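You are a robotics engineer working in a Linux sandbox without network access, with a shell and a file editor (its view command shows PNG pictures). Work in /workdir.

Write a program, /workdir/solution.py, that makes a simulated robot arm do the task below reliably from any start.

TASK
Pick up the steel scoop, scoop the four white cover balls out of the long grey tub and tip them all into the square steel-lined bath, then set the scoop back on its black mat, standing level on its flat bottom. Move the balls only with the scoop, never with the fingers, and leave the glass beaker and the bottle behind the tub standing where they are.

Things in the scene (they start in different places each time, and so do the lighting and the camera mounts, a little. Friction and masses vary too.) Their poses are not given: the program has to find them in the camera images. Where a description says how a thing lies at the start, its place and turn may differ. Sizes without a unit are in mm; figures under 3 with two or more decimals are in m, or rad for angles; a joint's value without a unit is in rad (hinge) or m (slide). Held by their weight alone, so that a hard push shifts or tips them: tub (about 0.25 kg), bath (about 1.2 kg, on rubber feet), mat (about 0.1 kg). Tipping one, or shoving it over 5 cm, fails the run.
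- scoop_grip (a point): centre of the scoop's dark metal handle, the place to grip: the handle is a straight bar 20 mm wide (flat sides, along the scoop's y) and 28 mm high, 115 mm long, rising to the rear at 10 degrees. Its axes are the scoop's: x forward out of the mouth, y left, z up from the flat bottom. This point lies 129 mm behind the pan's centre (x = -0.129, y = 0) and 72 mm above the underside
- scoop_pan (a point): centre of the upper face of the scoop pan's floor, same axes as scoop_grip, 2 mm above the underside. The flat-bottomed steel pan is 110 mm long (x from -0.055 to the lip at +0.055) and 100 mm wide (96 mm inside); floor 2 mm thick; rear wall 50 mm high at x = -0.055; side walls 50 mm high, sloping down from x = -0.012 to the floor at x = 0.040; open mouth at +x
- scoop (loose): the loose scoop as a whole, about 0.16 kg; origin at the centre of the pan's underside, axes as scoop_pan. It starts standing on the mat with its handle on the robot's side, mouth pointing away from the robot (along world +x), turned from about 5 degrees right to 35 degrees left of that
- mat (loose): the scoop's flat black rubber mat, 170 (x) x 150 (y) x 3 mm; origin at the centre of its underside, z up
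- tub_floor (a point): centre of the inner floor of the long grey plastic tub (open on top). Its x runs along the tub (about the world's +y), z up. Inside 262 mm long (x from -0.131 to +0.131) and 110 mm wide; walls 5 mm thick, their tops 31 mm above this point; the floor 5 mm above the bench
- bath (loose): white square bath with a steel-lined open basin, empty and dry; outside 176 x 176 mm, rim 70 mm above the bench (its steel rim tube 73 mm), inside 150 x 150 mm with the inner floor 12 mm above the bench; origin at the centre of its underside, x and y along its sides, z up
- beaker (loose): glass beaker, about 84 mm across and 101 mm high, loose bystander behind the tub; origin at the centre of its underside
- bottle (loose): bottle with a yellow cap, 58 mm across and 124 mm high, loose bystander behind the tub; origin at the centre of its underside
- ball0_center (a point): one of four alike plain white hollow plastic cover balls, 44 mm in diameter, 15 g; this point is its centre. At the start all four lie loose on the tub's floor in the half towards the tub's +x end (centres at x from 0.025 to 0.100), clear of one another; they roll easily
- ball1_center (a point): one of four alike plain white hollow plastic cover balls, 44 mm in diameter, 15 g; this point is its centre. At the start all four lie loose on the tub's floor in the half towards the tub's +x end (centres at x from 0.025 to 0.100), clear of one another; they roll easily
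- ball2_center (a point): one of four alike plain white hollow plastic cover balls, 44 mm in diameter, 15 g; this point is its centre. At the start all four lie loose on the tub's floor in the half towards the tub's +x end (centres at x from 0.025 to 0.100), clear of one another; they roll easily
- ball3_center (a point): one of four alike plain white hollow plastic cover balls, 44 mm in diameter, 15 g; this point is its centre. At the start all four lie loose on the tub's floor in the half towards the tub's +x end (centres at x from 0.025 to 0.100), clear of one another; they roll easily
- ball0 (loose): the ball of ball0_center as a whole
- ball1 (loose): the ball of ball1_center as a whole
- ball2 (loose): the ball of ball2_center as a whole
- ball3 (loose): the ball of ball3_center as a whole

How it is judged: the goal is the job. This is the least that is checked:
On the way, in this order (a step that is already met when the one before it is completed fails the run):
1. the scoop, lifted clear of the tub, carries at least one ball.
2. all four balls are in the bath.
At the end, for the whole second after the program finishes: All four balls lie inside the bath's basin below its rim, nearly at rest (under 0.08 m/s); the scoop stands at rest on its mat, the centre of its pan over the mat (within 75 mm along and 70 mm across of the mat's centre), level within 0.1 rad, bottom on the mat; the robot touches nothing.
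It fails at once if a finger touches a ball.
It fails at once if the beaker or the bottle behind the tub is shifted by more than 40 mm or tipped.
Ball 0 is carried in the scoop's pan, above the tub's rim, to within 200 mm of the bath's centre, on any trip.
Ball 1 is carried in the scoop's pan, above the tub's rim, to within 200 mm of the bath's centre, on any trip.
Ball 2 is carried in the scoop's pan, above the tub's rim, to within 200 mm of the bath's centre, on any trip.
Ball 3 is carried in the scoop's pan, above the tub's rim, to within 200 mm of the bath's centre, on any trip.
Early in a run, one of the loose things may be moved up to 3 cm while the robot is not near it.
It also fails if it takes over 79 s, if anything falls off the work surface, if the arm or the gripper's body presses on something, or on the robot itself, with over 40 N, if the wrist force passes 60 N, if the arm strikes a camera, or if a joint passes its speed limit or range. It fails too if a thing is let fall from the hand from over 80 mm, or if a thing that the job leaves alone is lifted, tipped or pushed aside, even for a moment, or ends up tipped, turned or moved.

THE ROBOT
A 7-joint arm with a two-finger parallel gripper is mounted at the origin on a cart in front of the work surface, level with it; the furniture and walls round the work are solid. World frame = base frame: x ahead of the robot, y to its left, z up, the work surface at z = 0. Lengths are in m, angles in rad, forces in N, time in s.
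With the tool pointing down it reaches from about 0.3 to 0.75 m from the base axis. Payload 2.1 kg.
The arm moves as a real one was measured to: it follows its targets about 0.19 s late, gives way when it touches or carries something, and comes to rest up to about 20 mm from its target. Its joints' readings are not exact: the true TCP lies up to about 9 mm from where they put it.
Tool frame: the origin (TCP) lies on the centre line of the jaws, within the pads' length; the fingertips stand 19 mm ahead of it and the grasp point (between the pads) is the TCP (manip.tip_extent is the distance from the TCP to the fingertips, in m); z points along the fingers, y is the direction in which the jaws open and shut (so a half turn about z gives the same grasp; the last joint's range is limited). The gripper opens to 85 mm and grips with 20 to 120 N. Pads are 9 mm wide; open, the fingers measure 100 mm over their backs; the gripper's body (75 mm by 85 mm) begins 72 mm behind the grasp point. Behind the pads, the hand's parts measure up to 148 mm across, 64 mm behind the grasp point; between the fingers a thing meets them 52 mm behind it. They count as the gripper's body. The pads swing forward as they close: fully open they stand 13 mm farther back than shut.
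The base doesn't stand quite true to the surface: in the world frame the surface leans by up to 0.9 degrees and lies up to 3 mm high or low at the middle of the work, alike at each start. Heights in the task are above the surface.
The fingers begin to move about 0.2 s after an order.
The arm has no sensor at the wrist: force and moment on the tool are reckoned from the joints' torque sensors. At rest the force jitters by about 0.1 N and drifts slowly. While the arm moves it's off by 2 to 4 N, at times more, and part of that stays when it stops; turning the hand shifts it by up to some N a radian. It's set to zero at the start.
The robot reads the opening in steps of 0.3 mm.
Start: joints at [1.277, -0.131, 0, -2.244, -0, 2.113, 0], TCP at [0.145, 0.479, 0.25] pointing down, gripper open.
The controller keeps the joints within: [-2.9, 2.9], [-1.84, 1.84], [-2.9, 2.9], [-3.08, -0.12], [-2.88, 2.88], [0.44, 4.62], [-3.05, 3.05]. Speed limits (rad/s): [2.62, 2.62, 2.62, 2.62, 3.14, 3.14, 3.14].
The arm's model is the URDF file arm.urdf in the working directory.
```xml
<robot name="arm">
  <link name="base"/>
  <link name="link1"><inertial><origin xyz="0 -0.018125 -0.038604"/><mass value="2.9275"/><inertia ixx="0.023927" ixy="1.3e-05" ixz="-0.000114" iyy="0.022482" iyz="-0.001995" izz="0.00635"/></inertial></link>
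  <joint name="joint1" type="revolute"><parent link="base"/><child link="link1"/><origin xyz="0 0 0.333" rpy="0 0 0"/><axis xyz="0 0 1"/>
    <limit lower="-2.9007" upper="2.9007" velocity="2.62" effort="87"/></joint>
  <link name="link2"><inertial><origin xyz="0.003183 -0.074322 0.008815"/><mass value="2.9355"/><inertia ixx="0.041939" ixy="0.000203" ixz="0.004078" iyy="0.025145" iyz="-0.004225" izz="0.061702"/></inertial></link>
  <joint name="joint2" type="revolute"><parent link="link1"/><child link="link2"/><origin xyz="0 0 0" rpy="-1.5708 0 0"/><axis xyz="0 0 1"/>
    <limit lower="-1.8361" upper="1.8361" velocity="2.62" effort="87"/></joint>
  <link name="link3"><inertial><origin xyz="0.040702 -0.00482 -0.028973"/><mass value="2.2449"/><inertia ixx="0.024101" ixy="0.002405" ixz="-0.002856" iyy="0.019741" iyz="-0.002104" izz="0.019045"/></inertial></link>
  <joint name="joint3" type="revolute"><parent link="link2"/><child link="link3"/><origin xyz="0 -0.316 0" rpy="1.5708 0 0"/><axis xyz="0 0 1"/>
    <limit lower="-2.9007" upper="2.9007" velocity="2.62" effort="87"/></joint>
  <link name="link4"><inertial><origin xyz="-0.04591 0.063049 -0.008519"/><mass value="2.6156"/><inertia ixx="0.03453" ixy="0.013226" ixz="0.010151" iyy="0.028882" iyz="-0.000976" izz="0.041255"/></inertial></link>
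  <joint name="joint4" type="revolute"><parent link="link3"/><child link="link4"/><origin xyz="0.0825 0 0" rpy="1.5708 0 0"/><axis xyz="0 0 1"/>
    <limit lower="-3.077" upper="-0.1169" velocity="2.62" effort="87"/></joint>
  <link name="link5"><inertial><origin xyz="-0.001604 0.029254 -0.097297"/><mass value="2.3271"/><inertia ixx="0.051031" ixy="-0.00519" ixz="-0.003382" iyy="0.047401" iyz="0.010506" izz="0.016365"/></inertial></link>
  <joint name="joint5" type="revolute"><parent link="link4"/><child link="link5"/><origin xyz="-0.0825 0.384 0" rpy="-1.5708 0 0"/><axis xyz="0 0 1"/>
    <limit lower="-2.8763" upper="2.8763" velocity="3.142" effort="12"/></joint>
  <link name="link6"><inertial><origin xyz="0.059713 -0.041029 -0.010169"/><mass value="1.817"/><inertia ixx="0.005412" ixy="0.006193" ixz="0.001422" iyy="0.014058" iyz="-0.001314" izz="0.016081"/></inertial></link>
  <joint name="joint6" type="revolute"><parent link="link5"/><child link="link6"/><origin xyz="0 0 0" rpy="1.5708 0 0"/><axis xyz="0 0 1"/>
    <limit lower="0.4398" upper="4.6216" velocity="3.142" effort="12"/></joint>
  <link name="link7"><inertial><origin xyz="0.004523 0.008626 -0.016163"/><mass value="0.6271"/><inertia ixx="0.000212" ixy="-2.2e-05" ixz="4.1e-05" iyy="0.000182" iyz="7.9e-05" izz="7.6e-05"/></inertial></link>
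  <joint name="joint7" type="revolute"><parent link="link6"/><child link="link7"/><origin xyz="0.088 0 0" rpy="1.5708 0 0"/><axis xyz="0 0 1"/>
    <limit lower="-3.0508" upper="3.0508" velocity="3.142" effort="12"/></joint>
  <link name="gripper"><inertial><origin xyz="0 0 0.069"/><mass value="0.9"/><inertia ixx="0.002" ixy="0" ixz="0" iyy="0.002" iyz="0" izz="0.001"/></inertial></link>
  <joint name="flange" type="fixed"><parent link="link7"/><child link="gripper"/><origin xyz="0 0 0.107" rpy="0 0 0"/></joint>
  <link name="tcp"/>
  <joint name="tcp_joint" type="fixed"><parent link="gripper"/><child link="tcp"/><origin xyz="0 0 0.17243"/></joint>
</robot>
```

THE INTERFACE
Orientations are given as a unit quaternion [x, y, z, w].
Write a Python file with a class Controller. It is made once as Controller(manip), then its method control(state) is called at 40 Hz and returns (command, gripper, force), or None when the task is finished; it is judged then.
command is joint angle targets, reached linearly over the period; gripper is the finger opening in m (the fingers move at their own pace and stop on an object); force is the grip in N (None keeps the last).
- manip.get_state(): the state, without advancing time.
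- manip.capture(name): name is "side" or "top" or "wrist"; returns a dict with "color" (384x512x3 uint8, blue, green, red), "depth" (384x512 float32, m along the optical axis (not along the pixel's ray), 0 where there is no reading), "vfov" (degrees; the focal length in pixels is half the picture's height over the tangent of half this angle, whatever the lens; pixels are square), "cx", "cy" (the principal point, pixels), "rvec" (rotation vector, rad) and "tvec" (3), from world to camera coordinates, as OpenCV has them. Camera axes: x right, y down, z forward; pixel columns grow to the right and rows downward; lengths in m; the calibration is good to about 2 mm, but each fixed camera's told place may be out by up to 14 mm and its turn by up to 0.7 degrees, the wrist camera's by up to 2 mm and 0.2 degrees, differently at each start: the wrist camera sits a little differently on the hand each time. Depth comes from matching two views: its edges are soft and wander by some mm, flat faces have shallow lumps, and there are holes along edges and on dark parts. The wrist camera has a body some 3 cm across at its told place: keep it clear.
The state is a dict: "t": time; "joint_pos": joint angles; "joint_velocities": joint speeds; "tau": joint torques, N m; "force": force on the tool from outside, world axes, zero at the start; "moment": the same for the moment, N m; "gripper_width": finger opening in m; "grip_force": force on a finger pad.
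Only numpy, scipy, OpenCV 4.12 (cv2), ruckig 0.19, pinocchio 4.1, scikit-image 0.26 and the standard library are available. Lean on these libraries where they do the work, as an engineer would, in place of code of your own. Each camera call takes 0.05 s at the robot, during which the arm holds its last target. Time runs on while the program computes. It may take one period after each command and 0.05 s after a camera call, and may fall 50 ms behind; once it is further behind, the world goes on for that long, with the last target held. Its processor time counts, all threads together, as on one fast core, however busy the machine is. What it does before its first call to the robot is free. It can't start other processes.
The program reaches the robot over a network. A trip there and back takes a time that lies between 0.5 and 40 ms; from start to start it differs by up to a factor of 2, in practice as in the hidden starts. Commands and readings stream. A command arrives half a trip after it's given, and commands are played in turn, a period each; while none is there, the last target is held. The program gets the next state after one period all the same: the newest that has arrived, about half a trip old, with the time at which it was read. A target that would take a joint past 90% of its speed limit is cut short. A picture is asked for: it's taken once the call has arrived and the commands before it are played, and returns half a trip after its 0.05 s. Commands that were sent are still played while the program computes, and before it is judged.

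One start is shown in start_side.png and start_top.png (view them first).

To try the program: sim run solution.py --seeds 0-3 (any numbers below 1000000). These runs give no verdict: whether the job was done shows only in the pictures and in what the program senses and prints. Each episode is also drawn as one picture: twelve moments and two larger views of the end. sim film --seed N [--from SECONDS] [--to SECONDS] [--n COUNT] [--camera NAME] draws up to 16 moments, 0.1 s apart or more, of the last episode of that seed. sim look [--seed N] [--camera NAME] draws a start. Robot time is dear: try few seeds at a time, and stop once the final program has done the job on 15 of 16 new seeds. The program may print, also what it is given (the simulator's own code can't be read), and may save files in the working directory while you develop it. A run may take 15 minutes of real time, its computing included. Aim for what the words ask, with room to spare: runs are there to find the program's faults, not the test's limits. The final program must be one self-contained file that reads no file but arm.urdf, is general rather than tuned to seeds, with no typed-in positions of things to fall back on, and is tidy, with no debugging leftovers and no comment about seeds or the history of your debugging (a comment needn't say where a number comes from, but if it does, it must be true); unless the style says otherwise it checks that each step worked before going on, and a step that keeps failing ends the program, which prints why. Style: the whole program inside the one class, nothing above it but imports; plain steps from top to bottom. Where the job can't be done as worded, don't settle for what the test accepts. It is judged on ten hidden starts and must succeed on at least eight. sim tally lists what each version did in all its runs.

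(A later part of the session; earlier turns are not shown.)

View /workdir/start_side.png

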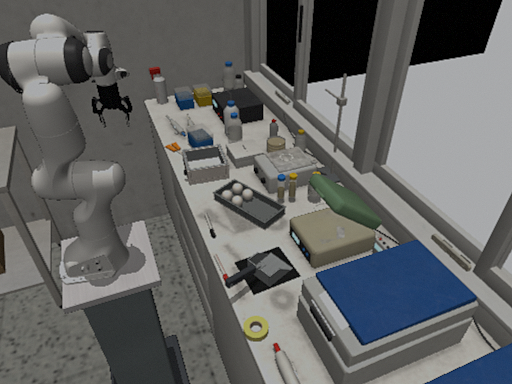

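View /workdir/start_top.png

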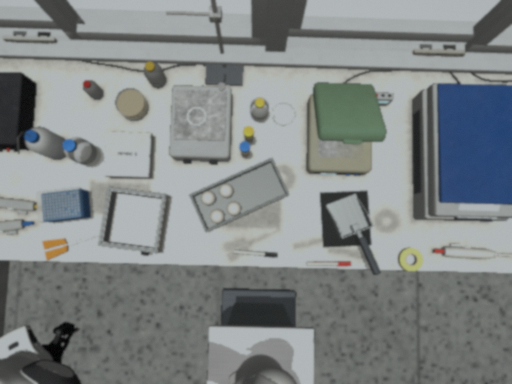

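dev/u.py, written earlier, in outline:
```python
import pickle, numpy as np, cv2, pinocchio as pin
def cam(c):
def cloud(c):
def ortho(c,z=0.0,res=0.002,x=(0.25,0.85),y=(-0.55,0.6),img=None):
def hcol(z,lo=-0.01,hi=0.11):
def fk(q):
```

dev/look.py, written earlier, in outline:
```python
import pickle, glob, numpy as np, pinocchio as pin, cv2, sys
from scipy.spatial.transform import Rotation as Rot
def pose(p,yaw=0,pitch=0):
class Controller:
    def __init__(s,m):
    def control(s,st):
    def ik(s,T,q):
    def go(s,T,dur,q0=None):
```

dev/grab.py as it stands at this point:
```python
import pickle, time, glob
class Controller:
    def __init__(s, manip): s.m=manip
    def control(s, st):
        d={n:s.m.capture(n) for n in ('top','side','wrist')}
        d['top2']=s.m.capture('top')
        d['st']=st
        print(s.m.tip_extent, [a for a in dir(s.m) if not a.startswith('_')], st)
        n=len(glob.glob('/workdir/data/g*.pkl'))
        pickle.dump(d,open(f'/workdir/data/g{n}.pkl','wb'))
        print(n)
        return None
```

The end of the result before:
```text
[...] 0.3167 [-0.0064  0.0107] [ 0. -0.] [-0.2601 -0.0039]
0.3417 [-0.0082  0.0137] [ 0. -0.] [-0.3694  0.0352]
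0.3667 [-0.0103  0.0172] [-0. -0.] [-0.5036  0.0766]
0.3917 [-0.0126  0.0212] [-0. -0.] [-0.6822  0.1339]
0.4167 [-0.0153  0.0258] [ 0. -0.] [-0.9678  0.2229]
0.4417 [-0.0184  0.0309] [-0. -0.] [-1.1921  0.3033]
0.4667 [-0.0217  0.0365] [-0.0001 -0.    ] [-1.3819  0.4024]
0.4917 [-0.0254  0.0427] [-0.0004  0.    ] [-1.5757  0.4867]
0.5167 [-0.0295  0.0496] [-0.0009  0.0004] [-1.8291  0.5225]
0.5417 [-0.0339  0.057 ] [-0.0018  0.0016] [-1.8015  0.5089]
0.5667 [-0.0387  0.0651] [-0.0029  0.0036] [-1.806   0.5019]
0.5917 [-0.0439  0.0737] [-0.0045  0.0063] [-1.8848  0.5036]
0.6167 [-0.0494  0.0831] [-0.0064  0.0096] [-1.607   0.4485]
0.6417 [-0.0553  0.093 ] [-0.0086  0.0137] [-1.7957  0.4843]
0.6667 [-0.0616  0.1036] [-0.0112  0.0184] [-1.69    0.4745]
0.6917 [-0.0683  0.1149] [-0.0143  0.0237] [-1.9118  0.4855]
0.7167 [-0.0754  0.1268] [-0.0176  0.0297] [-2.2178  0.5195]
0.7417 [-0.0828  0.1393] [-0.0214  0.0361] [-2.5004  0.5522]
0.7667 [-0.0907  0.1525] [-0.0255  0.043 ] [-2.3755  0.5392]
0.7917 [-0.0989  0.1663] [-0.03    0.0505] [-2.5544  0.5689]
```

```bash
cd /workdir/dev; cat > id4.py <<'E'
from u import *
import glob
from scipy.signal import savgol_filter as sg
log,caps=pickle.load(open(sorted(glob.glob('../data/l*.pkl'))[0],'rb'))
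t=np.array([s['t'] for s,q in log]); Q=np.array([s['joint_pos'] for s,q in log]); C=np.array([q for s,q in log])
tt=np.arange(0,t[-1],0.025); I=lambda Y,d=0:np.array([np.interp(tt-d,t,y) for y in Y.T]).T
Q=I(Q);V=sg(Q,7,3,1,0.025,axis=0);A=sg(Q,7,3,2,0.025,axis=0)
fid=model.getFrameId('tcp')
for kx in (400,750):
  for dl in (0.075,0.1,0.11,0.125,0.14):
    X=[];Y=[]
    for q,v,a,c in zip(Q,V,A,I(C,dl)):
        J0=pin.computeFrameJacobian(model,data,q,fid,pin.LOCAL_WORLD_ALIGNED).copy(); J=J0.copy()
        z=fk(q)[:3,2]; J[:3]+=np.cross(J[3:].T,-0.17243*z).T
        K=J.T@np.diag([kx]*3+[15]*3)@J+np.diag([40,30,50,25,35,25,10]); D=J.T@np.diag([37,37,37,2,2,2])@J+np.diag([4,6,5,5,3,2,1])
        g=pin.rnea(model,data,q,0*v,0*v).copy(); y=K@(c-q)-D@v-pin.rnea(model,data,q,v,a)+g
        k=abs(v)>0.004
        X.append(np.c_[np.diag(np.sign(v)),np.diag(v),np.diag(a),np.eye(7)][k]); Y.append(y[k])
    X=np.vstack(X);Y=np.hstack(Y); p=np.linalg.lstsq(X,Y,rcond=None)[0]; print(kx,dl,(X@p-Y).std().round(3),'\n',p.round(2).reshape(4,7))
E
python id4.py
```

```text
400 0.075 0.485 
 [[ 0.79  0.94  1.01  1.05  0.75  0.84  0.35]
 [ 9.97  4.17 23.51  2.28  4.28  1.42  1.71]
 [ 1.39  0.95  0.61  0.68  0.24  0.03  0.25]
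 [ 0.06 -1.28 -1.5   0.88  0.31  0.2   0.27]]
400 0.1 0.269 
 [[ 0.78  0.94  0.94  0.99  0.74  0.88  0.4 ]
 [ 5.92  2.99 10.23  1.5   2.25  0.63  0.9 ]
 [ 0.8   0.69  0.2   0.47 -0.   -0.03  0.14]
 [ 0.1  -1.28 -0.69  0.9   0.32  0.12  0.18]]
400 0.11 0.187 
 [[ 0.78  0.94  0.91  0.97  0.73  0.9   0.42]
 [ 4.28  2.52  4.99  1.18  1.44  0.31  0.58]
 [ 0.58  0.59  0.1   0.39 -0.09 -0.05  0.1 ]
 [ 0.11 -1.28 -0.36  0.91  0.32  0.09  0.14]]
400 0.125 0.083 
 [[ 0.77  0.95  0.87  0.94  0.72  0.93  0.45]
 [ 1.81  1.8  -2.77  0.7   0.21 -0.17  0.09]
 [ 0.3   0.45  0.08  0.28 -0.21 -0.08  0.05]
 [ 0.13 -1.29  0.14  0.92  0.33  0.05  0.09]]
400 0.14 0.113 
 [[  0.77   0.95   0.83   0.91   0.71   0.95   0.48]
 [ -0.68   1.07 -10.44   0.21  -1.01  -0.65  -0.4 ]
 [  0.04   0.32   0.14   0.18  -0.32  -0.11  -0.  ]
 [  0.14  -1.29   0.64   0.93   0.34  -0.     0.04]]
750 0.075 1.303 
 [[ 1.1   0.95  1.06  1.7   0.88  0.56  0.35]
 [23.39  8.71 57.28  4.99  2.31 -0.58  1.71]
 [ 3.08  2.01 -1.63  0.9  -0.19 -0.29  0.25]
 [ 0.11 -2.04 -5.4   1.39  0.08  0.6   0.27]]
750 0.1 0.964 
 [[ 1.08  0.96  1.02  1.62  0.84  0.63  0.4 ]
 [17.29  7.15 36.56  3.95  0.59 -1.26  0.9 ]
 [ 2.16  1.66 -1.94  0.61 -0.36 -0.3   0.14]
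 [ 0.17 -2.05 -4.01  1.42  0.13  0.48  0.18]]
750 0.11 0.831 
 [[ 1.07  0.96  1.    1.59  0.83  0.66  0.42]
 [14.82  6.51 28.41  3.53 -0.1  -1.52  0.58]
 [ 1.83  1.53 -1.97  0.5  -0.42 -0.3   0.1 ]
 [ 0.19 -2.05 -3.44  1.44  0.15  0.43  0.14]]
750 0.125 0.637 
 [[ 1.06  0.96  0.98  1.54  0.8   0.7   0.45]
 [11.09  5.55 16.37  2.88 -1.15 -1.93  0.09]
 [ 1.39  1.33 -1.8   0.35 -0.5  -0.3   0.05]
 [ 0.22 -2.06 -2.58  1.46  0.18  0.35  0.09]]
750 0.14 0.452 
 [[ 1.05  0.97  0.96  1.5   0.78  0.74  0.48]
 [ 7.34  4.58  4.48  2.22 -2.19 -2.33 -0.4 ]
 [ 0.98  1.15 -1.51  0.21 -0.57 -0.3  -0.  ]
 [ 0.25 -2.07 -1.72  1.48  0.21  0.28  0.04]]
```

```bash
cd /workdir/dev; cat > osim.py <<'E'
from u import *
from look import pose,GRIP,Controller as L
import os; os.chdir('..'); c=L(None); os.chdir('dev')
fid=model.getFrameId('tcp'); gid=model.getFrameId('gripper')
FR=np.array([0.77,0.95,0.85,0.93,0.72,0.93,0.46])
def KD(q):
    J=pin.computeFrameJacobian(model,data,q,gid,pin.LOCAL_WORLD_ALIGNED).copy()
    return J.T@np.diag([400]*3+[15]*3)@J+np.diag([40,30,50,25,35,25,10]), J.T@np.diag([37,37,37,2,2,2])@J+np.diag([4,6,5,5,3,2,1]),J
way=[(pose([.5,.0,.12],105),0),(pose([.51,.0,.06],103,10),2),(None,1),(pose([.513,.002,.06],102,10),.5),(None,1),(pose([.513,.002,.02],102,5),1.5),(pose([.513-.13*.208,.002+.13*.978,.02],102,5),3),(None,1)]
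ref=[];q=np.array([-0.23,0.12,0.01,-2.01,0.33,1.94,0.94]);T=way[0][0]; q=c.ik(T@GRIP,q)
for T1,d in way[1:]:
    T1=T if T1 is None else T1
    for i in range(int(d*40)):
        u=(i+1)/int(d*40); s=10*u**3-15*u**4+6*u**5
        Ti=T.copy(); Ti[:3,3]+=s*(T1-T)[:3,3]; Ti[:3,:3]=T[:3,:3]@pin.exp3(s*pin.log3(T[:3,:3].T@T1[:3,:3])); q=c.ik(Ti@GRIP,q); ref.append(q)
    T=T1
ref=np.array(ref)
def sim(fc,e0,ki,kp=0,fs=1,dl=5,gff=3.):
    q=ref[0].copy();v=np.zeros(7);U=[q.copy()]*8;I=np.zeros(7);E=[];EJ=[]
    for k in range(len(ref)):
        K,D,J=KD(q); r=ref[k]; rd=ref[max(k-6,0)]; rv=(r-ref[max(k-1,0)])*40
        I+=ki*.025*K@(rd-q)
        tq=fc*FR*np.clip((r-q)/e0,-1,1)+I+D@rv+J[2]*gff+kp*K@(rd-q)
        U.append(r+np.linalg.solve(K,tq))
        M=pin.crba(model,data,q); M=np.triu(M)+np.triu(M,1).T+np.eye(7)*0.1
        h=0.005
        for s in range(5):
            u=U[-2-dl]+(U[-1-dl]-U[-2-dl])*(s+1)/5
            A=M/h+D; b=M@v/h+K@(u-q)-J[2]*4-np.array([.1,0,.2,0,.2,0,.08])
            for it in range(25):
                for j in range(7):
                    x=b[j]-A[j]@v+A[j,j]*v[j]; v[j]=np.sign(x)*max(abs(x)-fs*FR[j],0)/A[j,j]
            q=q+v*h
        lip=np.linalg.inv(GRIP)@pose([.055,0,0]); a=fk(rd)@lip;b=fk(q)@lip
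        E.append(np.r_[a[:3,:3].T@(b-a)[:3,3]*1000,pin.log3(a[:3,:3].T@b[:3,:3])*1000]);EJ.append(q-rd)
    return np.array(E)
S=[]
for p in [(0,.002,0),(0,.002,2),(.8,.002,1),(.8,.002,2),(.9,.001,1),(.7,.002,1.5,0.3),(.8,.002,1,0,.8),(.8,.002,1,0,1.25),(.8,.002,1.5,0,1,6)]:
    E=sim(*p); print(p,abs(E[60:]).max(0).round(1),np.sqrt((E[60:]**2).mean(0)).round(1)); S.append((str(p),E[:,:3]))
plot(np.arange(len(ref))/40,S,'../pics/b.png',h=110)
E
python osim.py
```

```text
(0, 0.002, 0) [ 3.5 12.3  5.2 29.3 25.6 30.5] [ 2.3  7.1  2.3 16.5 16.1 21.5]
(0, 0.002, 2) [ 6.1  5.3  7.  17.6 17.9 23.4] [2.1 1.8 1.9 5.  5.8 7.2]
(0.8, 0.002, 1) [3.1 2.2 3.1 4.3 3.2 4.3] [1.2 0.7 1.  1.5 1.2 1.8]
(0.8, 0.002, 2) [3.4 3.6 3.7 5.2 5.4 4.7] [1.3 0.9 1.1 1.6 1.5 1.5]
(0.9, 0.001, 1) [3.  1.  3.  2.6 4.2 2.2] [1.2 0.3 1.  0.9 1.1 1. ]
(0.7, 0.002, 1.5, 0.3) [3.1 3.9 3.6 4.4 4.3 5.3] [1.1 0.9 1.  1.7 1.2 1.8]
(0.8, 0.002, 1, 0, 0.8) [3.  0.9 2.9 2.6 5.2 2.1] [1.2 0.2 1.  0.8 1.4 0.9]
(0.8, 0.002, 1, 0, 1.25) [3.1 5.8 3.6 9.1 9.4 9.7] [1.2 1.5 1.1 3.2 2.6 3.6]
(0.8, 0.002, 1.5, 0, 1, 6) [3.3 1.7 5.3 4.2 4.6 5.5] [1.4 0.6 1.6 1.2 1.8 2.1]
```

```bash
cd /workdir/dev; cat > v4.py <<'E'
from u import *
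import glob,time
from scipy.optimize import least_squares
from look import pose
def box(p,lo,hi): return np.maximum(lo-p,p-hi).max(1)
def tub(p):
    shell=np.maximum(box(p,(-.136,-.06,-1),(.136,.06,.031)),-box(p,(-.131,-.055,0),(.131,.055,1)))
    return np.minimum(shell,p[:,2]+.005)
def bath(p):
    shell=np.maximum(box(p,(-.088,-.088,-1),(.088,.088,.071)),-box(p,(-.075,-.075,.012),(.075,.075,1)))
    return np.minimum(shell,p[:,2])
def scoop(p):
    pan=np.maximum(box(p,(-.055,-.05,-.01),(.055,.05,.05)),-box(p,(-.053,-.048,.002),(1,.048,1)))
    pan=np.maximum(pan,np.minimum((p-(.04,0,.002))@(.678,0,.735),p[:,2]-.002))
    h=(p-(-.129,0,.072))@pose([0,0,0],0,10)[:3,:3]
    return np.minimum(pan,box(h,(-.0575,-.01,-.014),(.0575,.01,.014)))
loc=lambda P,T:(P-T[:3,3])@T[:3,:3]
def fit(P,T,sdf,lo,hi):
    for gate in (.008,.004):
        p=loc(P,T); p=p[box(p,lo,hi)<0]; p=p[abs(sdf(p))<gate]; p=p[::len(p)//4000+1]
        r=least_squares(lambda x:sdf(loc(p,pin.exp6(x).homogeneous)),np.zeros(6),loss='cauchy',f_scale=gate/3,x_scale=[.001]*3+[.01]*3,max_nfev=15,ftol=1e-4)
        T=T@pin.exp6(r.x).homogeneous
    return T,len(p),np.sqrt((r.fun**2).mean())
def show(P,T,lo,hi,sdf):
    p=loc(P,T); p=p[box(p,lo,hi)<0]; im=np.full((330,1500,3),255,'u1'); d=sdf(p); col=hcol(d[:,None],-.004,.004)[:,0]
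    for a,b,o in ((0,1,(400,165)),(0,2,(1050,280)),(1,2,(1350,280))):
        u=(o[0]+p[:,a]*1600).astype(int).clip(0,1498); v=(o[1]-p[:,b]*1600).astype(int).clip(0,328); im[v,u]=col;im[v+1,u]=col
    return im
from scipy.spatial.transform import Rotation as Rot
if __name__=='__main__':
  ims=[]
  init={0:[(.44,.332,85),(.476,.052,117),(.48,-.312,27)],1:[(.456,.364,81),(.552,.092,93),(.496,-.244,12)]}
  init={0:[(.444,.396,89),(.468,.096,120),(.476,-.176,15)],1:init[1]}
  for n,f in enumerate(sorted(glob.glob('../data/l*.pkl'))):
    log,caps=pickle.load(open(f,'rb'))
    for ci,k,sdf,lo,hi in [(1,0,bath,(-.11,-.11,-.01),(.11,.11,.08)),(2,1,tub,(-.16,-.085,-.015),(.16,.085,.05))]+[(i,2,scoop,(-.2,-.053,-.004),(.053,.053,.11)) for i in (3,4,5,6,7)]:
        W=cloud(caps[ci][1]); P=W[np.isfinite(W[...,0])]; x,y,a=init[n][k]
        # crude search for a start
        t=time.time()
        if ci<=4:
            T0=pose([x,y,0.002],a); p0=P[box(loc(P,T0),np.array(lo)-.03,np.array(hi)+.03)<0]; p0=p0[(p0[:,2]>.015)][::10]
            T=min((pose([x+dx,y+dy,.002],a) for dx in np.arange(-.03,.031,.004) for dy in np.arange(-.03,.031,.004)),key=lambda T:np.minimum(abs(sdf(loc(p0,T))),.006).sum())
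        t=time.time()
        T,N,r=fit(P,T,sdf,lo,hi); t=time.time()-t
        print(n,ci,T[:3,3]*1000,Rot.from_matrix(T[:3,:3]).as_euler('ZYX',degrees=True).round(2),N,round(r*1000,2),round(t,2))
        if n==0 and ci in(1,2,3,4): ims.append(show(P,T,lo,hi,sdf))
  cv2.imwrite('../pics/a.png',np.vstack(ims))
E
python v4.py
```

View /workdir/pics/a.png

```text
0 1 [473.9254 367.2614  -3.0573] [87.81  0.56 -0.81] 3593 1.33 0.08
0 2 [481.6447  67.4373   0.194 ] [117.38   1.36   0.41] 3699 0.94 0.08
0 3 [ 483.2602 -205.7928    1.5738] [12.34  0.64 -1.14] 3566 0.98 0.14
0 4 [ 480.9307 -205.3056    0.6496] [12.78  0.85 -1.15] 3015 1.0 0.1
0 5 [ 480.7956 -204.9713    0.7718] [12.82  0.85 -1.12] 2983 0.99 0.16
0 6 [ 480.8764 -205.157     0.8431] [12.72  0.83 -1.04] 2814 1.01 0.12
0 7 [ 480.7826 -205.3242    0.8001] [12.7   0.81 -1.09] 2818 1.0 0.07
1 1 [470.4517 364.0973  -2.3744] [81.25  0.38 -0.74] 3849 1.01 0.06
1 2 [549.7543  76.8056   0.9501] [92.05  1.32 -0.29] 3693 0.96 0.06
1 3 [ 483.8396 -258.6101    3.3049] [12.87  0.55 -1.21] 3512 0.98 0.17
1 4 [ 484.0507 -257.9174    2.1098] [12.93  0.64 -1.32] 2977 0.92 0.08
1 5 [ 483.5963 -257.5347    2.2315] [13.34  0.63 -1.08] 2961 0.91 0.19
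1 6 [ 482.5198 -258.2763    2.3898] [13.26  0.69 -1.11] 2780 0.97 0.1
1 7 [ 481.9843 -258.4001    2.3752] [13.    0.74 -1.07] 2759 0.97 0.08
```

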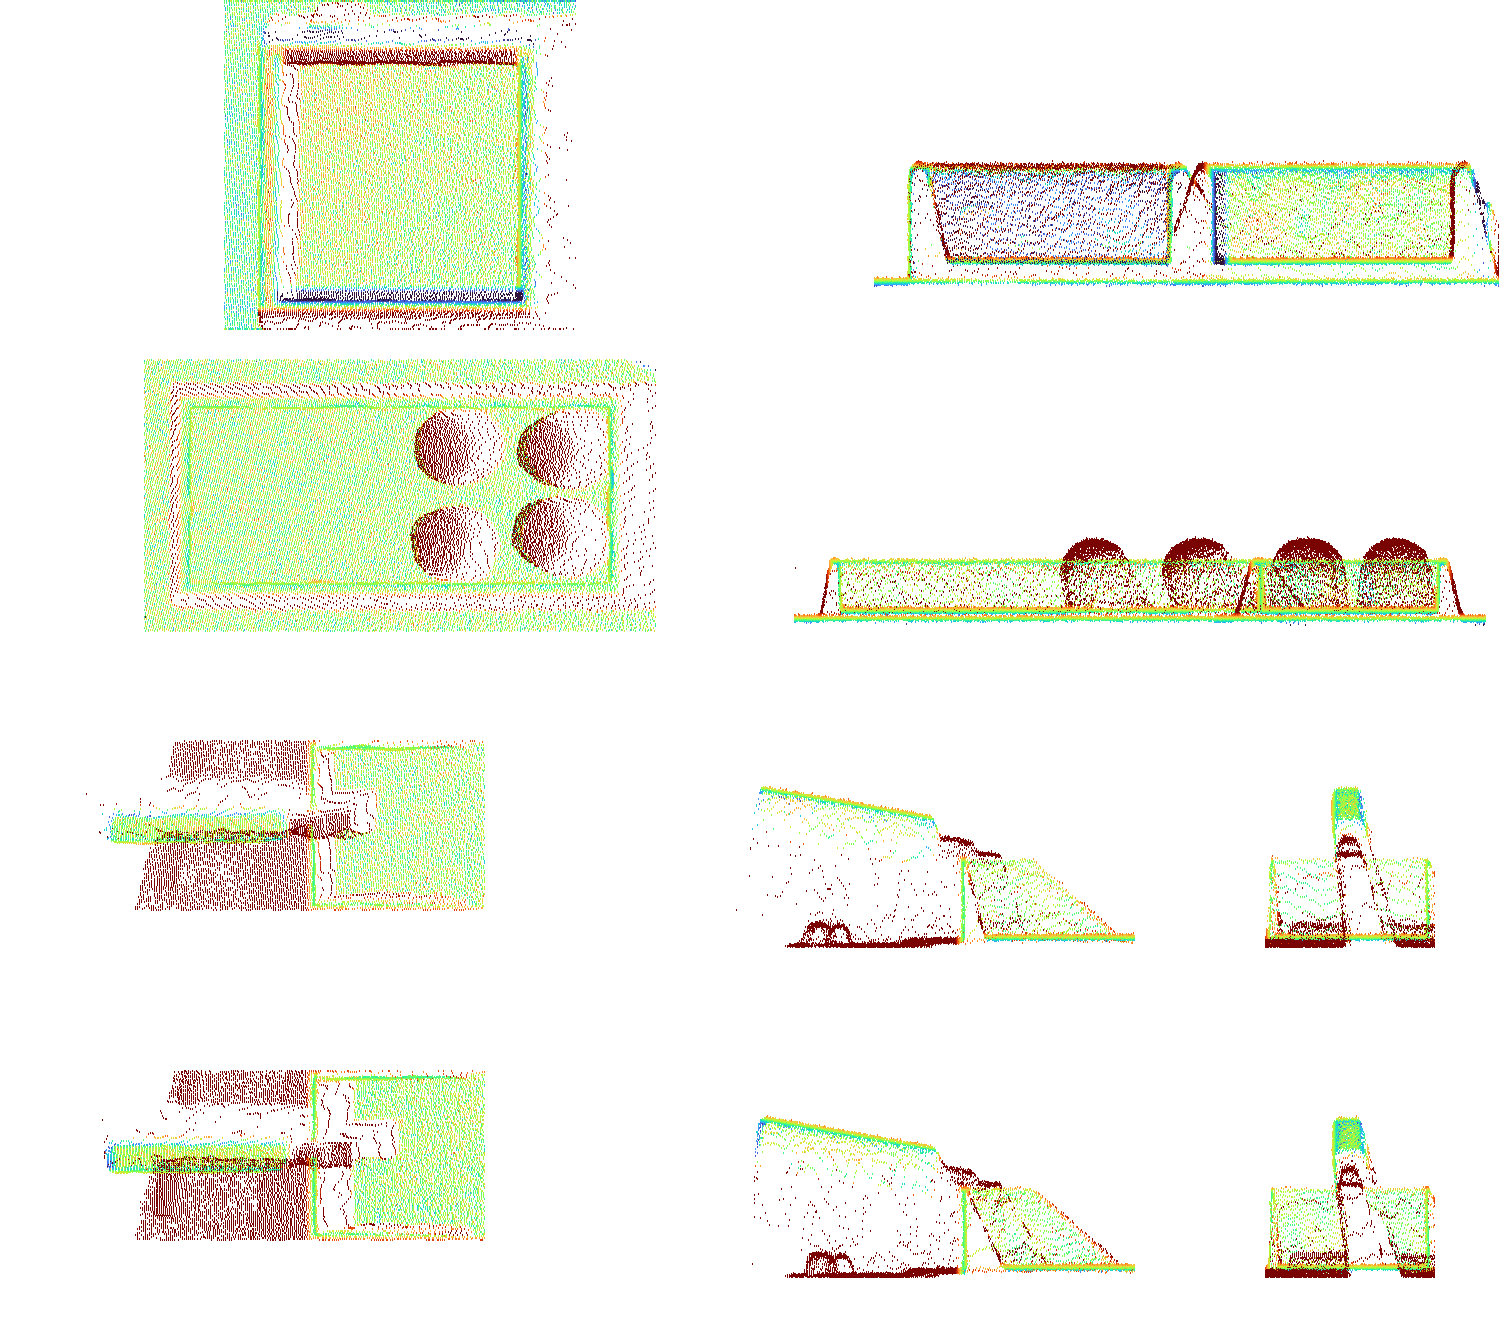

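```bash
cd /workdir; cat > solution.py <<'E'
from collections import deque

import cv2
import numpy as np
import pinocchio as pin
from scipy.optimize import least_squares
from scipy.spatial.transform import Rotation, Slerp


class Controller:
    """Scoops the four balls out of the tub, tips them into the bath and puts the scoop back.

    The top camera says roughly where things are; the wrist camera measures each one just before
    it is used. Poses are 4x4 matrices, lengths are in m, and pose() takes its angles in degrees.
    """

    PERIOD = 0.025
    TRIES = 3
    BALLS = 4
    BALL_RADIUS = 0.022
    PAN_LENGTH = 0.110
    TUB_END, TUB_RIM = 0.131, 0.031
    BATH_WALL, BATH_RIM, BATH_FLOOR = 0.075, 0.073, 0.012

    OPEN, GRIP_FORCE = 0.085, 100.0
    FORCE_LIMIT = 30.0
    HAND_LEAN = 20       # the hand leans back on the handle, so that its camera sees the whole pan
    CARRY_PITCH = -12    # mouth up: the balls rest against the rear wall
    CLEAR = 0.17         # height at which the pan clears the things round the tub

    # Model of the arm's servo: a spring and damper at the flange and in each joint, and dry friction.
    FLANGE_SPRING = np.diag([400, 400, 400, 15, 15, 15])
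    FLANGE_DAMPER = np.diag([37, 37, 37, 2, 2, 2])
    JOINT_SPRING = np.diag([40, 30, 50, 25, 35, 25, 10])
    JOINT_DAMPER = np.diag([4, 6, 5, 5, 3, 2, 1])
    FRICTION = np.array([0.77, 0.95, 0.85, 0.93, 0.72, 0.93, 0.46])
    DELAY_PERIODS = 6
    HAND_SAG, SCOOP_WEIGHT = 2.4, 1.6    # N

    def __init__(self, manip):
        self.manip = manip
        self.model = pin.buildModelFromUrdf("arm.urdf")
        self.data = self.model.createData()
        self.tcp_id = self.model.getFrameId("tcp")
        self.flange_id = self.model.getFrameId("gripper")
        # The arm is steered by the middle of the scoop's lip, also while the hand is still empty.
        self.lip_in_scoop = self.pose(self.PAN_LENGTH / 2, 0, 0)
        grasp = self.pose(-0.129, 0, 0.072, pitch=-self.HAND_LEAN) @ np.diag([-1.0, 1, -1, 1])
        self.planned_lip_in_hand = np.linalg.inv(grasp) @ self.lip_in_scoop
        self.lip_in_hand = self.planned_lip_in_hand
        self.opening = self.OPEN
        self.trim = np.zeros(7)
        self.state = None
        self.plan = None
        self.steps = self.job()

    def control(self, state):
        self.state = state
        if self.plan is None:
            self.plan = deque([np.array(state["joint_pos"])] * (self.DELAY_PERIODS + 1),
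                              maxlen=self.DELAY_PERIODS + 1)
        try:
            self.require(np.linalg.norm(state["force"]) < self.FORCE_LIMIT, "the hand ran into something")
            self.plan.append(next(self.steps))
        except StopIteration:
            return None
        except RuntimeError as reason:
            print(f"Stopped at {state['t']:.1f} s: {reason}")
            return None
        return self.servo(), self.opening, self.GRIP_FORCE

    @staticmethod
    def require(condition, reason):
        if not condition:
            raise RuntimeError(reason)

    # ------------------------------------------------------------------ the job

    def job(self):
        points = self.points(self.manip.capture("top"))
        scoop, tub, bath = (self.search(name, points) for name in ("scoop", "tub", "bath"))

        scoop = yield from self.pick_up_scoop(scoop)

        in_bath = 0
        for _ in range(self.TRIES):
            tub, points = yield from self.survey("tub", tub)
            carried = yield from self.scoop_balls(tub, points)
            print(f"The scoop carries {carried} ball(s).")
            if carried == 0:
                continue
            bath, _ = yield from self.survey("bath", bath)
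            yield from self.pour(bath)
            bath, points = yield from self.survey("bath", bath)
            in_bath = len(self.find_balls(points, bath @ self.pose(0, 0, self.BATH_FLOOR), 0.072, 0.072))
            print(f"The bath holds {in_bath} ball(s).")
            if in_bath == self.BALLS:
                break
        self.require(in_bath == self.BALLS, f"only {in_bath} ball(s) in the bath after {self.TRIES} trips")

        yield from self.put_scoop_back(scoop)
        print(f"Done at {self.state['t']:.1f} s.")

    def pick_up_scoop(self, scoop):
        """Grips the handle, lifts the scoop and returns the pose in which it stood."""
        for _ in range(self.TRIES):
            yield from self.swing(scoop @ self.pose(0.035, 0, 0.13))
            scoop = self.measure("scoop", (yield from self.look()), scoop)
            yield from self.move([scoop @ self.pose(0.045, 0, 0.05)], 0.12)
            scoop = self.measure("scoop", (yield from self.look()), scoop)
            yield from self.move([scoop @ self.lip_in_scoop], 0.06)
            yield from self.hold(0.3)
            yield from self.set_fingers(0.0)
            if abs(self.state["gripper_width"] - 0.020) < 0.004:
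                yield from self.move([scoop @ self.pose(0.055, 0, 0.12)], 0.13)
                self.measure_scoop_in_hand((yield from self.look()))
                return scoop
            yield from self.set_fingers(self.OPEN)
            yield from self.move([scoop @ self.pose(0.035, 0, 0.13)], 0.13)
        raise RuntimeError("the fingers keep missing the scoop's handle")

    def scoop_balls(self, tub, points):
        """Slides the pan under the balls against the tub's end wall, lifts it and counts its load."""
        balls = self.find_balls(points, tub, self.TUB_END - 0.003, 0.052)
        entries = [x - self.BALL_RADIUS - 0.015 for x, _ in balls]
        entries = [x for x in entries if x > -0.08]
        self.require(entries, "no ball in the tub that the scoop can get behind")

        # Go in mouth down behind the rearmost ball, steeply enough to clear the wall behind.
        entry = min(entries + [-0.015])
        steep = np.degrees(np.arctan2(self.TUB_RIM + 0.008, self.TUB_END + entry))
        above = self.pose(entry, 0, self.TUB_RIM + 0.012, pitch=steep)
        yield from self.move([tub @ self.pose(entry, 0, 0.13, pitch=steep), tub @ above], 0.17)
        for _ in range(self.TRIES):
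            tub = self.fit("tub", (yield from self.look()), tub)
            error = pin.log6(np.linalg.inv(tub @ above) @ self.lip()).vector
            if abs(error[1]) < 0.002 and abs(error[5]) < 0.015:
                break
            yield from self.move([tub @ above], 0.03)
        else:
            raise RuntimeError("the scoop will not line up with the tub")
        yield from self.move([tub @ self.pose(entry, 0, 0.002, pitch=steep)], 0.04)

        # Sweep to the end wall, flattening out; then raise the lip so that the balls roll back.
        end = self.TUB_END - 0.004
        yield from self.move([tub @ self.pose(-0.005, 0, 0.001, pitch=18),
                              tub @ self.pose(0.05, 0, 0, pitch=5),
                              tub @ self.pose(end, 0, 0, pitch=3)], 0.045)
        yield from self.hold(0.2)
        raised = 0.005 - self.PAN_LENGTH * np.sin(np.radians(self.CARRY_PITCH))
        yield from self.move([tub @ self.pose(end, 0, raised, pitch=self.CARRY_PITCH)], 0.05)
        yield from self.hold(0.3)
        yield from self.move([tub @ self.pose(end - 0.01, 0, self.CLEAR, pitch=self.CARRY_PITCH)], 0.10)
        return self.count_balls_in_pan((yield from self.look()))

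    def pour(self, bath):
        """Tips the pan over the basin's near half, with the lip as low as the rim allows."""
        overhang = 0.055
        x, z = overhang - self.BATH_WALL, self.BATH_RIM + 0.008
        raised = z - self.PAN_LENGTH * np.sin(np.radians(self.CARRY_PITCH))
        yield from self.move([bath @ self.pose(x, 0, self.CLEAR, pitch=self.CARRY_PITCH),
                              bath @ self.pose(x, 0, raised, pitch=self.CARRY_PITCH)], 0.14)
        yield from self.move([bath @ self.pose(x, 0, z)], 0.05)
        for pitch in (15, 25, 35):
            low = z - overhang * np.tan(np.radians(pitch))
            yield from self.move([bath @ self.pose(x, 0, max(low, 0.066), pitch=pitch)], 0.03)
            if self.count_balls_in_pan((yield from self.look())) == 0:
                yield from self.move([bath @ self.pose(x, 0, self.CLEAR, pitch=5)], 0.15)
                return
        raise RuntimeError("the balls will not roll out of the pan")

    def put_scoop_back(self, stood):
        """Stands the scoop on the middle of the mat, turned as it was found."""
        mat, points = yield from self.survey("mat", stood)
        self.measure_scoop_in_hand(points)
        offset = self.to_frame(mat[:3, 3], stood)
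        place = stood @ self.pose(offset[0], offset[1], 0)
        yield from self.move([place @ self.pose(0.055, 0, 0.13), place @ self.pose(0.055, 0, 0.012)], 0.17)
        yield from self.move([place @ self.pose(0.055, 0, -0.002)], 0.015)
        yield from self.hold(0.3)
        self.require(self.to_frame(self.lip()[:3, 3], place)[2] < 0.005, "the scoop will not go down on the mat")
        yield from self.set_fingers(self.OPEN)
        self.lip_in_hand = self.planned_lip_in_hand
        yield from self.move([place @ self.pose(0.035, 0, 0.13)], 0.12)

        scoop = self.measure("scoop", (yield from self.look()), place)
        error = pin.log6(np.linalg.inv(place) @ scoop).vector
        self.require(np.linalg.norm(error[:3]) < 0.02 and np.linalg.norm(error[3:5]) < 0.05,
                     "the scoop is not standing level on the mat")

    # ------------------------------------------------------------------ seeing

    def survey(self, name, guess):
        """Holds the scoop beside a thing, on the robot's side, so that the pan does not hide it."""
        bearing = np.degrees(np.arctan2(guess[1, 3], guess[0, 3]))
        beside = self.pose(guess[0, 3], guess[1, 3], self.CLEAR, yaw=bearing + 90)
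        yield from self.swing(beside @ self.pose(0.075, 0.165, 0.01, pitch=self.CARRY_PITCH))
        for tries_left in reversed(range(self.TRIES)):
            picture = yield from self.take_picture()
            points = self.points(picture)
            try:
                if name == "mat":
                    return self.search(name, points, guess, picture), points
                return self.measure(name, points, guess), points
            except RuntimeError:
                if not tries_left:
                    raise

    def take_picture(self):
        yield from self.hold(0.3)
        return self.manip.capture("wrist")

    def look(self):
        return self.points((yield from self.take_picture()))

    @staticmethod
    def camera_matrix(picture):
        focal = picture["depth"].shape[0] / 2 / np.tan(np.radians(picture["vfov"]) / 2)
        return np.array([[focal, 0, picture["cx"]], [0, focal, picture["cy"]], [0, 0, 1]])

    def points(self, picture):
        """The picture's depth readings as world points, without those far below the bench."""
        rows, columns = np.nonzero(picture["depth"])
        rays = np.c_[columns, rows, np.ones(len(rows))] @ np.linalg.inv(self.camera_matrix(picture)).T
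        turn = Rotation.from_rotvec(np.ravel(picture["rvec"])).as_matrix()
        points = (rays * picture["depth"][rows, columns, None] - np.ravel(picture["tvec"])) @ turn
        return points[points[:, 2] > -0.05]

    def measure(self, name, points, guess):
        return self.fit(name, points, self.search(name, points, guess))

    def bench_frame(self, points):
        """A frame on the bench's plane, above the world's origin."""
        points = points[points[:, 2] < 0.04][::5]
        self.require(len(points) > 500, "the bench is not in view")
        counts, edges = np.histogram(points[:, 2], np.arange(-0.04, 0.04, 0.004))
        plane = np.array([0, 0, edges[np.argmax(counts)] + 0.002])
        terms = np.c_[points[:, :2], np.ones(len(points))]
        for tolerance in (0.012, 0.008, 0.005, 0.004):
            flat = abs(points[:, 2] - terms @ plane) < tolerance
            plane = np.linalg.lstsq(terms[flat], points[flat, 2], rcond=None)[0]
        return pin.SE3(pin.exp3(np.array([plane[1], -plane[0], 0])), np.array([0, 0, plane[2]])).homogeneous

    @staticmethod
    def height_map(points, corner, shape, cell):
        """The highest point in each cell of a grid; -1 where there is none."""
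        index = np.round((points[:, :2] - corner) / cell).astype(int)
        inside = ((index >= 0) & (index < shape)).all(axis=1)
        heights = np.full(shape, -1.0)
        np.maximum.at(heights, tuple(index[inside].T), points[inside, 2])
        return heights

    def search(self, name, points, guess=None, picture=None):
        """Finds a thing on the bench by template matching: near the guess, or anywhere within reach."""
        cell = 0.004
        if guess is None:
            corner, shape = np.array([0.2, -0.75]), (150, 375)
        else:
            corner, shape = guess[:2, 3] - 0.22, (110, 110)
        bench = self.bench_frame(points)
        heights = self.height_map(self.to_frame(points, bench), corner, shape, cell)

        def level(low, high):
            return (heights > low) & (heights < high)

        def outline(x, y, half_x, half_y):
            return np.maximum(abs(x) - half_x, abs(y) - half_y)

        # Each cue pairs a map of the bench with the part of the thing that should fall on it.
        base = 0.0
        if name == "tub":
            yaws, base = np.arange(48, 142, 2.5), 0.005
            cues = [(level(0.014, 0.045), lambda x, y: abs(outline(x, y, 0.1335, 0.0575)) < 0.003),
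                    (~level(0.014, 0.1), lambda x, y: abs(outline(x, y, 0.150, 0.074)) < 0.003),
                    (level(-0.01, 0.014), lambda x, y: outline(x + 0.06, y, 0.055, 0.035) < 0)]
        elif name == "bath":
            yaws = np.arange(45, 135, 3)
            cues = [(level(0.055, 0.085), lambda x, y: abs(outline(x, y, 0.081, 0.081)) < 0.004),
                    (~level(0.062, 0.1), lambda x, y: abs(outline(x, y, 0.066, 0.066)) < 0.003),
                    (level(0.004, 0.06), lambda x, y: outline(x, y, 0.05, 0.05) < 0)]
        elif name == "scoop":
            yaws, base = np.arange(-25, 56, 2.5), 0.003
            cues = [(level(0.055, 0.11), lambda x, y: outline(x + 0.129, y, 0.055, 0.007) < 0),
                    (level(0.015, 0.06), lambda x, y: (abs(outline(x, y, 0.054, 0.049)) < 0.003) & (x < 0)),
                    (level(-0.01, 0.02), lambda x, y: outline(x - 0.015, y, 0.035, 0.03) < 0)]
        else:
            yaws = np.arange(-45, 46, 3)
            shade = self.shade_map(picture, bench, corner, shape, cell)
            dark = (shade < 0.4 * np.median(shade[level(-0.005, 0.005)])) & (heights < 0.012)
            cues = [(dark, lambda x, y: outline(x, y, 0.085, 0.075) < 0),
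                    (~dark, lambda x, y: abs(outline(x, y, 0.095, 0.085)) < 0.008)]

        best_score, best = 0.0, None
        grid = np.mgrid[-48:49, -48:49].transpose(1, 2, 0) * cell
        for yaw in yaws:
            x, y = (grid @ self.pose(0, 0, 0, yaw)[:2, :2]).transpose(2, 0, 1)
            score = 0
            for evidence, part in cues:
                kernel = part(x, y).astype(np.float32)
                score += cv2.filter2D(evidence.astype(np.float32), -1, kernel / kernel.sum() / len(cues),
                                      borderType=cv2.BORDER_CONSTANT)
            if score.max() > best_score:
                index = np.array(np.unravel_index(score.argmax(), shape))
                best_score, best = score.max(), self.pose(*(corner + index * cell), base, yaw)
        self.require(best_score > 0.75, f"cannot find the {name} (best match {best_score:.2f})")
        return bench @ best

    def shade_map(self, picture, bench, corner, shape, cell):
        """The picture's brightness, laid onto the cells of a grid on the bench."""
        to_camera = pin.SE3(Rotation.from_rotvec(np.ravel(picture["rvec"])).as_matrix(),
                            np.ravel(picture["tvec"])).homogeneous
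        from_cell = np.array([[0, cell, corner[0]], [cell, 0, corner[1]], [0, 0, 0], [0, 0, 1]])
        warp = self.camera_matrix(picture) @ (to_camera @ bench @ from_cell)[:3]
        return cv2.warpPerspective(cv2.cvtColor(picture["color"], cv2.COLOR_BGR2GRAY), warp, shape[::-1],
                                   flags=cv2.INTER_LINEAR | cv2.WARP_INVERSE_MAP, borderValue=255)

    @staticmethod
    def box_distance(p, low, high):
        return np.maximum(low - p, p - high).max(axis=1)

    def surface_distance(self, name, p):
        """Signed distance of points, given in a thing's frame, from it and from the bench round it."""
        box = self.box_distance
        if name == "tub":
            walls = np.maximum(box(p, (-0.136, -0.06, -1), (0.136, 0.06, self.TUB_RIM)),
                               -box(p, (-0.131, -0.055, 0), (0.131, 0.055, 1)))
            return np.minimum(walls, p[:, 2] + 0.005)
        if name == "bath":
            walls = np.maximum(box(p, (-0.088, -0.088, -1), (0.088, 0.088, 0.071)),
                               -box(p, (-0.075, -0.075, self.BATH_FLOOR), (0.075, 0.075, 1)))
            return np.minimum(walls, p[:, 2])
        pan = np.maximum(box(p, (-0.055, -0.05, -0.01), (0.055, 0.05, 0.05)),
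                         -box(p, (-0.053, -0.048, 0.002), (1, 0.048, 1)))
        slope = np.minimum((p - (0.04, 0, 0.002)) @ (0.678, 0, 0.735), p[:, 2] - 0.002)
        handle = box(self.to_frame(p, self.pose(-0.129, 0, 0.072, pitch=10)),
                     (-0.0575, -0.01, -0.014), (0.0575, 0.01, 0.014))
        return np.minimum(np.maximum(pan, slope), handle)

    def fit(self, name, points, pose):
        """Refines a pose that is right to some mm by fitting the thing's shape to the points."""
        bounds = {"tub": ((-0.16, -0.085, -0.015), (0.16, 0.085, 0.045)),
                  "bath": ((-0.11, -0.11, -0.01), (0.11, 0.11, 0.085)),
                  "scoop": ((-0.2, -0.056, -0.008), (0.053, 0.056, 0.11))}[name]
        for gate in (0.008, 0.004):
            near = self.to_frame(points, pose)
            near = near[self.box_distance(near, *bounds) < 0]
            near = near[abs(self.surface_distance(name, near)) < gate]
            self.require(len(near) > 1500, f"too little of the {name} is where it should be")
            near = near[::len(near) // 4000 + 1]
            result = least_squares(
                lambda twist: self.surface_distance(name, self.to_frame(near, pin.exp6(twist).homogeneous)),
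                np.zeros(6), loss="cauchy", f_scale=gate / 3, x_scale=[0.001] * 3 + [0.01] * 3,
                ftol=1e-4, max_nfev=15)
            pose = pose @ pin.exp6(result.x).homogeneous
        self.require(np.median(abs(result.fun)) < 0.0015, f"the {name} does not fit what the camera sees")
        return pose

    def measure_scoop_in_hand(self, points):
        lip = self.fit("scoop", points, self.lip() @ np.linalg.inv(self.lip_in_scoop)) @ self.lip_in_scoop
        self.lip_in_hand = self.lip_in_hand @ np.linalg.inv(self.lip()) @ lip

    def find_balls(self, points, floor, half_x, half_y):
        """Centres (x, y), in the floor's frame, of the balls that lie on it: found by their tops."""
        cell = 0.0025
        points = self.to_frame(points, floor)
        points = points[self.box_distance(points, (-half_x, -half_y, 0.035), (half_x, half_y, 0.048)) < 0]
        corner = -np.array([half_x, half_y])
        shape = tuple((-2 * corner / cell).astype(int) + 1)
        tops = (self.height_map(points, corner, shape, cell) > 0).astype(np.float32)
        disc = cv2.getStructuringElement(cv2.MORPH_ELLIPSE, (13, 13)).astype(np.float32)
        cover = cv2.filter2D(tops, -1, disc / disc.sum(), borderType=cv2.BORDER_CONSTANT)
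        balls = []
        while cover.max() > 0.5:
            row, column = np.unravel_index(cover.argmax(), shape)
            balls.append(corner + cell * np.array([row, column]))
            cv2.circle(cover, (int(column), int(row)), int(1.5 * self.BALL_RADIUS / cell), 0, -1)
        return balls

    def count_balls_in_pan(self, points):
        return len(self.find_balls(points, self.lip() @ self.pose(-self.PAN_LENGTH / 2, 0, 0.002), 0.051, 0.044))

    # ------------------------------------------------------------------ moving

    @staticmethod
    def pose(x, y, z, yaw=0, pitch=0):
        """A positive pitch lowers the x axis."""
        turn = pin.rpy.rpyToMatrix(0, np.radians(pitch), np.radians(yaw))
        return pin.SE3(turn, np.array([x, y, z], float)).homogeneous

    @staticmethod
    def to_frame(points, frame):
        return (points - frame[:3, 3]) @ frame[:3, :3]

    def lip(self, joints=None):
        """Pose of the scoop's lip for the given joint angles, or for the measured ones."""
        joints = np.array(self.state["joint_pos"]) if joints is None else joints
        pin.framesForwardKinematics(self.model, self.data, joints)
        return self.data.oMf[self.tcp_id].homogeneous @ self.lip_in_hand

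    def jacobian(self, joints, frame_id):
        return pin.computeFrameJacobian(self.model, self.data, joints, frame_id, pin.LOCAL_WORLD_ALIGNED)

    def solve(self, lip, joints, upright=0.0):
        """Joint angles for a pose of the lip, near the given ones; `upright` draws the elbow up."""
        goal = lip @ np.linalg.inv(self.lip_in_hand)
        for _ in range(100):
            jacobian = self.jacobian(joints, self.tcp_id)
            tcp = pin.updateFramePlacement(self.model, self.data, self.tcp_id)
            error = np.r_[goal[:3, 3] - tcp.translation, pin.log3(goal[:3, :3] @ tcp.rotation.T)]
            drift = -upright * joints * [0, 0, 1, 0, 0.3, 0, 0]
            step = drift + np.linalg.lstsq(jacobian, error - jacobian @ drift, rcond=None)[0]
            joints = joints + step / max(1, abs(step).max() / 0.2)
            if abs(step).max() < 1e-5:
                break
        within = ((joints > self.model.lowerPositionLimit + 0.05) & (joints < self.model.upperPositionLimit - 0.05))
        self.require(np.linalg.norm(error) < 1e-3 and within.all(), "a pose is out of the arm's reach")
        return joints

    def progress(self, seconds):
        """Minimum-jerk progress from 0 to 1, one value per period."""
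        u = np.linspace(0, 1, int(max(seconds, 0.5) / self.PERIOD) + 1)[1:]
        return np.minimum(u ** 3 * (10 - 15 * u + 6 * u ** 2), 1)

    def swing(self, lip):
        """Goes to a pose high above the bench, in joint space."""
        start = self.plan[-1]
        travel = self.solve(lip, start, upright=0.3) - start
        distance = np.linalg.norm(lip[:3, 3] - self.lip(start)[:3, 3])
        for share in self.progress(max(abs(travel).max() / 0.75, np.sqrt(distance) * 2.4)):
            yield start + share * travel

    def move(self, lips, speed):
        """Takes the lip through the poses in straight lines, at the given mean speed (m/s)."""
        lips = np.array([self.lip(self.plan[-1])] + lips)
        turns = Rotation.from_matrix(lips[:, :3, :3])
        lengths = np.hypot(np.linalg.norm(np.diff(lips[:, :3, 3], axis=0), axis=1),
                           0.18 * (turns[:-1].inv() * turns[1:]).magnitude())
        knots = np.r_[0, np.cumsum(lengths + 1e-6)]
        along = self.progress(knots[-1] / speed) * knots[-1]
        places = np.transpose([np.interp(along, knots, axis) for axis in lips[:, :3, 3].T])
        for turn, place in zip(Slerp(knots, turns)(along).as_matrix(), places):
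            yield self.solve(pin.SE3(turn, place).homogeneous, self.plan[-1])

    def hold(self, seconds):
        for _ in range(round(seconds / self.PERIOD)):
            yield self.plan[-1]

    def set_fingers(self, opening):
        """Orders an opening and waits until the fingers have stopped."""
        self.opening = opening
        yield from self.hold(0.4)
        for _ in range(15):
            width = self.state["gripper_width"]
            yield from self.hold(0.15)
            if abs(self.state["gripper_width"] - width) < 0.0005:
                return
        raise RuntimeError("the fingers do not come to rest")

    def servo(self):
        """Joint targets that make the soft arm follow the plan in spite of friction, drag and sag."""
        joints = np.array(self.state["joint_pos"])
        wanted, due = self.plan[-1], self.plan[0]
        speed = (wanted - self.plan[-2]) / self.PERIOD
        jacobian = self.jacobian(joints, self.flange_id)
        spring = jacobian.T @ self.FLANGE_SPRING @ jacobian + self.JOINT_SPRING
        damper = jacobian.T @ self.FLANGE_DAMPER @ jacobian + self.JOINT_DAMPER
        if abs(wanted - due).max() < 0.03:
            self.trim = np.clip(self.trim + spring @ (due - joints) * self.PERIOD, -2, 2)
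        load = self.HAND_SAG + (self.SCOOP_WEIGHT if self.opening == 0 else 0)
        torque = (0.9 * self.FRICTION * np.clip((wanted - joints) / 0.001, -1, 1) + damper @ speed
                  + load * self.jacobian(joints, self.tcp_id)[2] + self.trim)
        return wanted + np.linalg.solve(spring, torque)
E
cat > dev/wrap.py <<'E'

import pickle as _pk, time as _tm, os as _os
_Base = Controller
class _M:
    def __init__(s, m, o): s.m=m; s.o=o
    def capture(s, n):
        c=s.m.capture(n); s.o.caps.append((n,s.o.state,s.o.lip_in_hand.copy(),c)); return c
def _f(T): return f"{(T[:3,3]*1000).round(1)} {Rotation.from_matrix(T[:3,:3]).as_euler('ZYX',degrees=True).round(2)}"
class Controller(_Base):
    def __init__(s, m):
        s.caps=[]; s.log=[]; s.fits=[]; super().__init__(_M(m,s))
    def control(s, st):
        try: r=super().control(st)
        except Exception:
            import traceback; traceback.print_exc(); r=None
        s.log.append((st,s.plan[-1],s.plan[0],None if r is None else r[0],s.lip_in_hand))
        if r is None:
            n=f"/workdir/data/r{_tm.time_ns()%10**12}_{int(s.caps[0][3]['color'].sum())%10000}.pkl"; _pk.dump((s.log,s.caps,s.fits),open(n,'wb')); print(n)
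        return r
    def fit(s, name, p, T):
        r=super().fit(name,p,T); s.fits.append((s.state['t'],name,r)); print(f"{s.state['t']:.1f} {name} {_f(r)} d {_f(np.linalg.inv(T)@r)}"); return r
    def find_balls(s,*a):
        r=super().find_balls(*a); print(f"{s.state['t']:.1f} balls",(np.array(r)*1000).round().tolist()); return r
E
cat > dev/go.sh <<'E'
cd /workdir; cat solution.py dev/wrap.py > dev/dbg.py; sim run dev/dbg.py --seeds $1
E
cat > dev/t1.py <<'E'
import sys,os,glob,time; sys.path.insert(0,'/workdir'); from u import *; os.chdir('/workdir')
from solution import Controller, Rotation
def _f(T): return f"{(T[:3,3]*1000).round(1)} {Rotation.from_matrix(T[:3,:3]).as_euler('ZYX',degrees=True).round(2)}"
src=open('solution.py').read().replace('self.require(best_score >','print("  score %.2f"%best_score,end=" "); self.require(best_score >'); ns={}; exec(src,ns); c=ns['Controller'](None)
if __name__=='__main__':
  for f in sorted(glob.glob('data/g*.pkl')):
    p=c.points(pickle.load(open(f,'rb'))['top']); t=time.time()
    for n in ('scoop','tub','bath'): print(n,_f(c.search(n,p)))
    print(time.time()-t)
  for f in sorted(glob.glob('data/l*.pkl')):
    log,caps=pickle.load(open(f,'rb')); p=c.points(caps[0][1])
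    for i,n in ((1,'bath'),(2,'tub'),(3,'scoop'),(4,'scoop')):
        g=c.search(n,p); t=time.time(); w=c.points(caps[i][1]); T=c.measure(n,w,g); print(n,_f(T),time.time()-t)
        if n=='tub': print(c.find_balls(w,T,.128,.052))
    print(_f(c.search('mat',w,T,caps[4][1])))
E
cd dev; python t1.py
```

```text
  score 0.93 scoop [ 496.  -246.    12.5] [12.5   0.09 -0.03]
  score 0.97 tub [552.   90.   14.1] [93.    0.04  0.08]
  score 0.94 bath [456. 362.   9.] [81.    0.06  0.07]
0.8335316181182861
  score 0.90 scoop [ 480.  -314.    18.3] [27.5   0.69 -0.45]
  score 0.98 tub [476.   50.   15.8] [118.     0.44   0.69]
  score 0.97 bath [440.  334.    7.5] [84.    0.75  0.33]
0.830136775970459
  score 0.91 scoop [ 472.  -178.    -2.6] [15.    0.33  0.31]
  score 0.99 tub [468.   94.    0.5] [118.    -0.38   0.25]
  score 0.97 bath [444.  398.   -3.2] [90.   -0.22  0.4 ]
0.829885721206665
  score 0.89 scoop [ 476.  -302.     5.9] [-2.5   0.39 -0.24]
  score 0.98 tub [548.   86.    5.8] [110.5    0.07   0.46]
  score 0.97 bath [480.  386.    0.1] [93.    0.2   0.41]
0.7955276966094971
  score 0.90 scoop [ 464. -278.   -2.] [20.    0.42 -0.09]
  score 0.98 tub [480.   66.   -1.5] [93.    0.21  0.38]
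  score 0.97 bath [444.  366.   -7.5] [81.    0.28  0.32]
0.794719934463501
  score 0.92 scoop [ 484.  -222.    -5.9] [10.    0.53 -0.1 ]
  score 0.98 tub [480.   98.   -4.9] [110.5   -0.     0.54]
  score 0.94 bath [432.  390.  -10.5] [84.    0.24  0.49]
0.8130378723144531
  score 0.91 scoop [ 468.  -249.9    6.6] [25.    0.29 -0.59]
  score 0.99 tub [548.   50.1   5.1] [90.5   0.66  0.02]
  score 0.97 bath [496.  342.   -3.3] [87.    0.66 -0.02]
0.8308382034301758
  score 0.88 scoop [ 488. -278.   -2.] [12.5  -0.28 -0.28]
  score 0.98 tub [512.   66.   -1.1] [95.5   0.25 -0.31]
  score 0.96 bath [448.  330.   -7.5] [96.    0.25 -0.31]
0.8333542346954346
  score 0.97   score 1.00 bath [484.1 366.9  -2.9] [87.62  0.53 -0.65] 0.23190069198608398
  score 0.99   score 0.96 tub [481.6  67.5   0.2] [117.33   1.35   0.44] 0.2873361110687256
[array([ 0.027 , -0.0295]), array([0.027 , 0.0305]), array([0.092, 0.028]), array([ 0.0895, -0.0245])]
  score 0.91   score 0.88 scoop [ 482.2 -206.4    1.6] [12.3   0.67 -1.28] 0.3188810348510742
  score 0.91   score 0.96 scoop [ 482.5 -204.8    0.6] [12.83  0.75 -1.17] 0.2454371452331543
  score 0.70 
Traceback (most recent call last):
  File "/workdir/dev/t1.py", line 15, in <module>
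    print(_f(c.search('mat',w,T,caps[4][1])))
             ~~~~~~~~^^^^^^^^^^^^^^^^^^^^^^
  File "<string>", line 305, in search
  File "<string>", line 75, in require
RuntimeError: cannot find the mat (best match 0.70)
```

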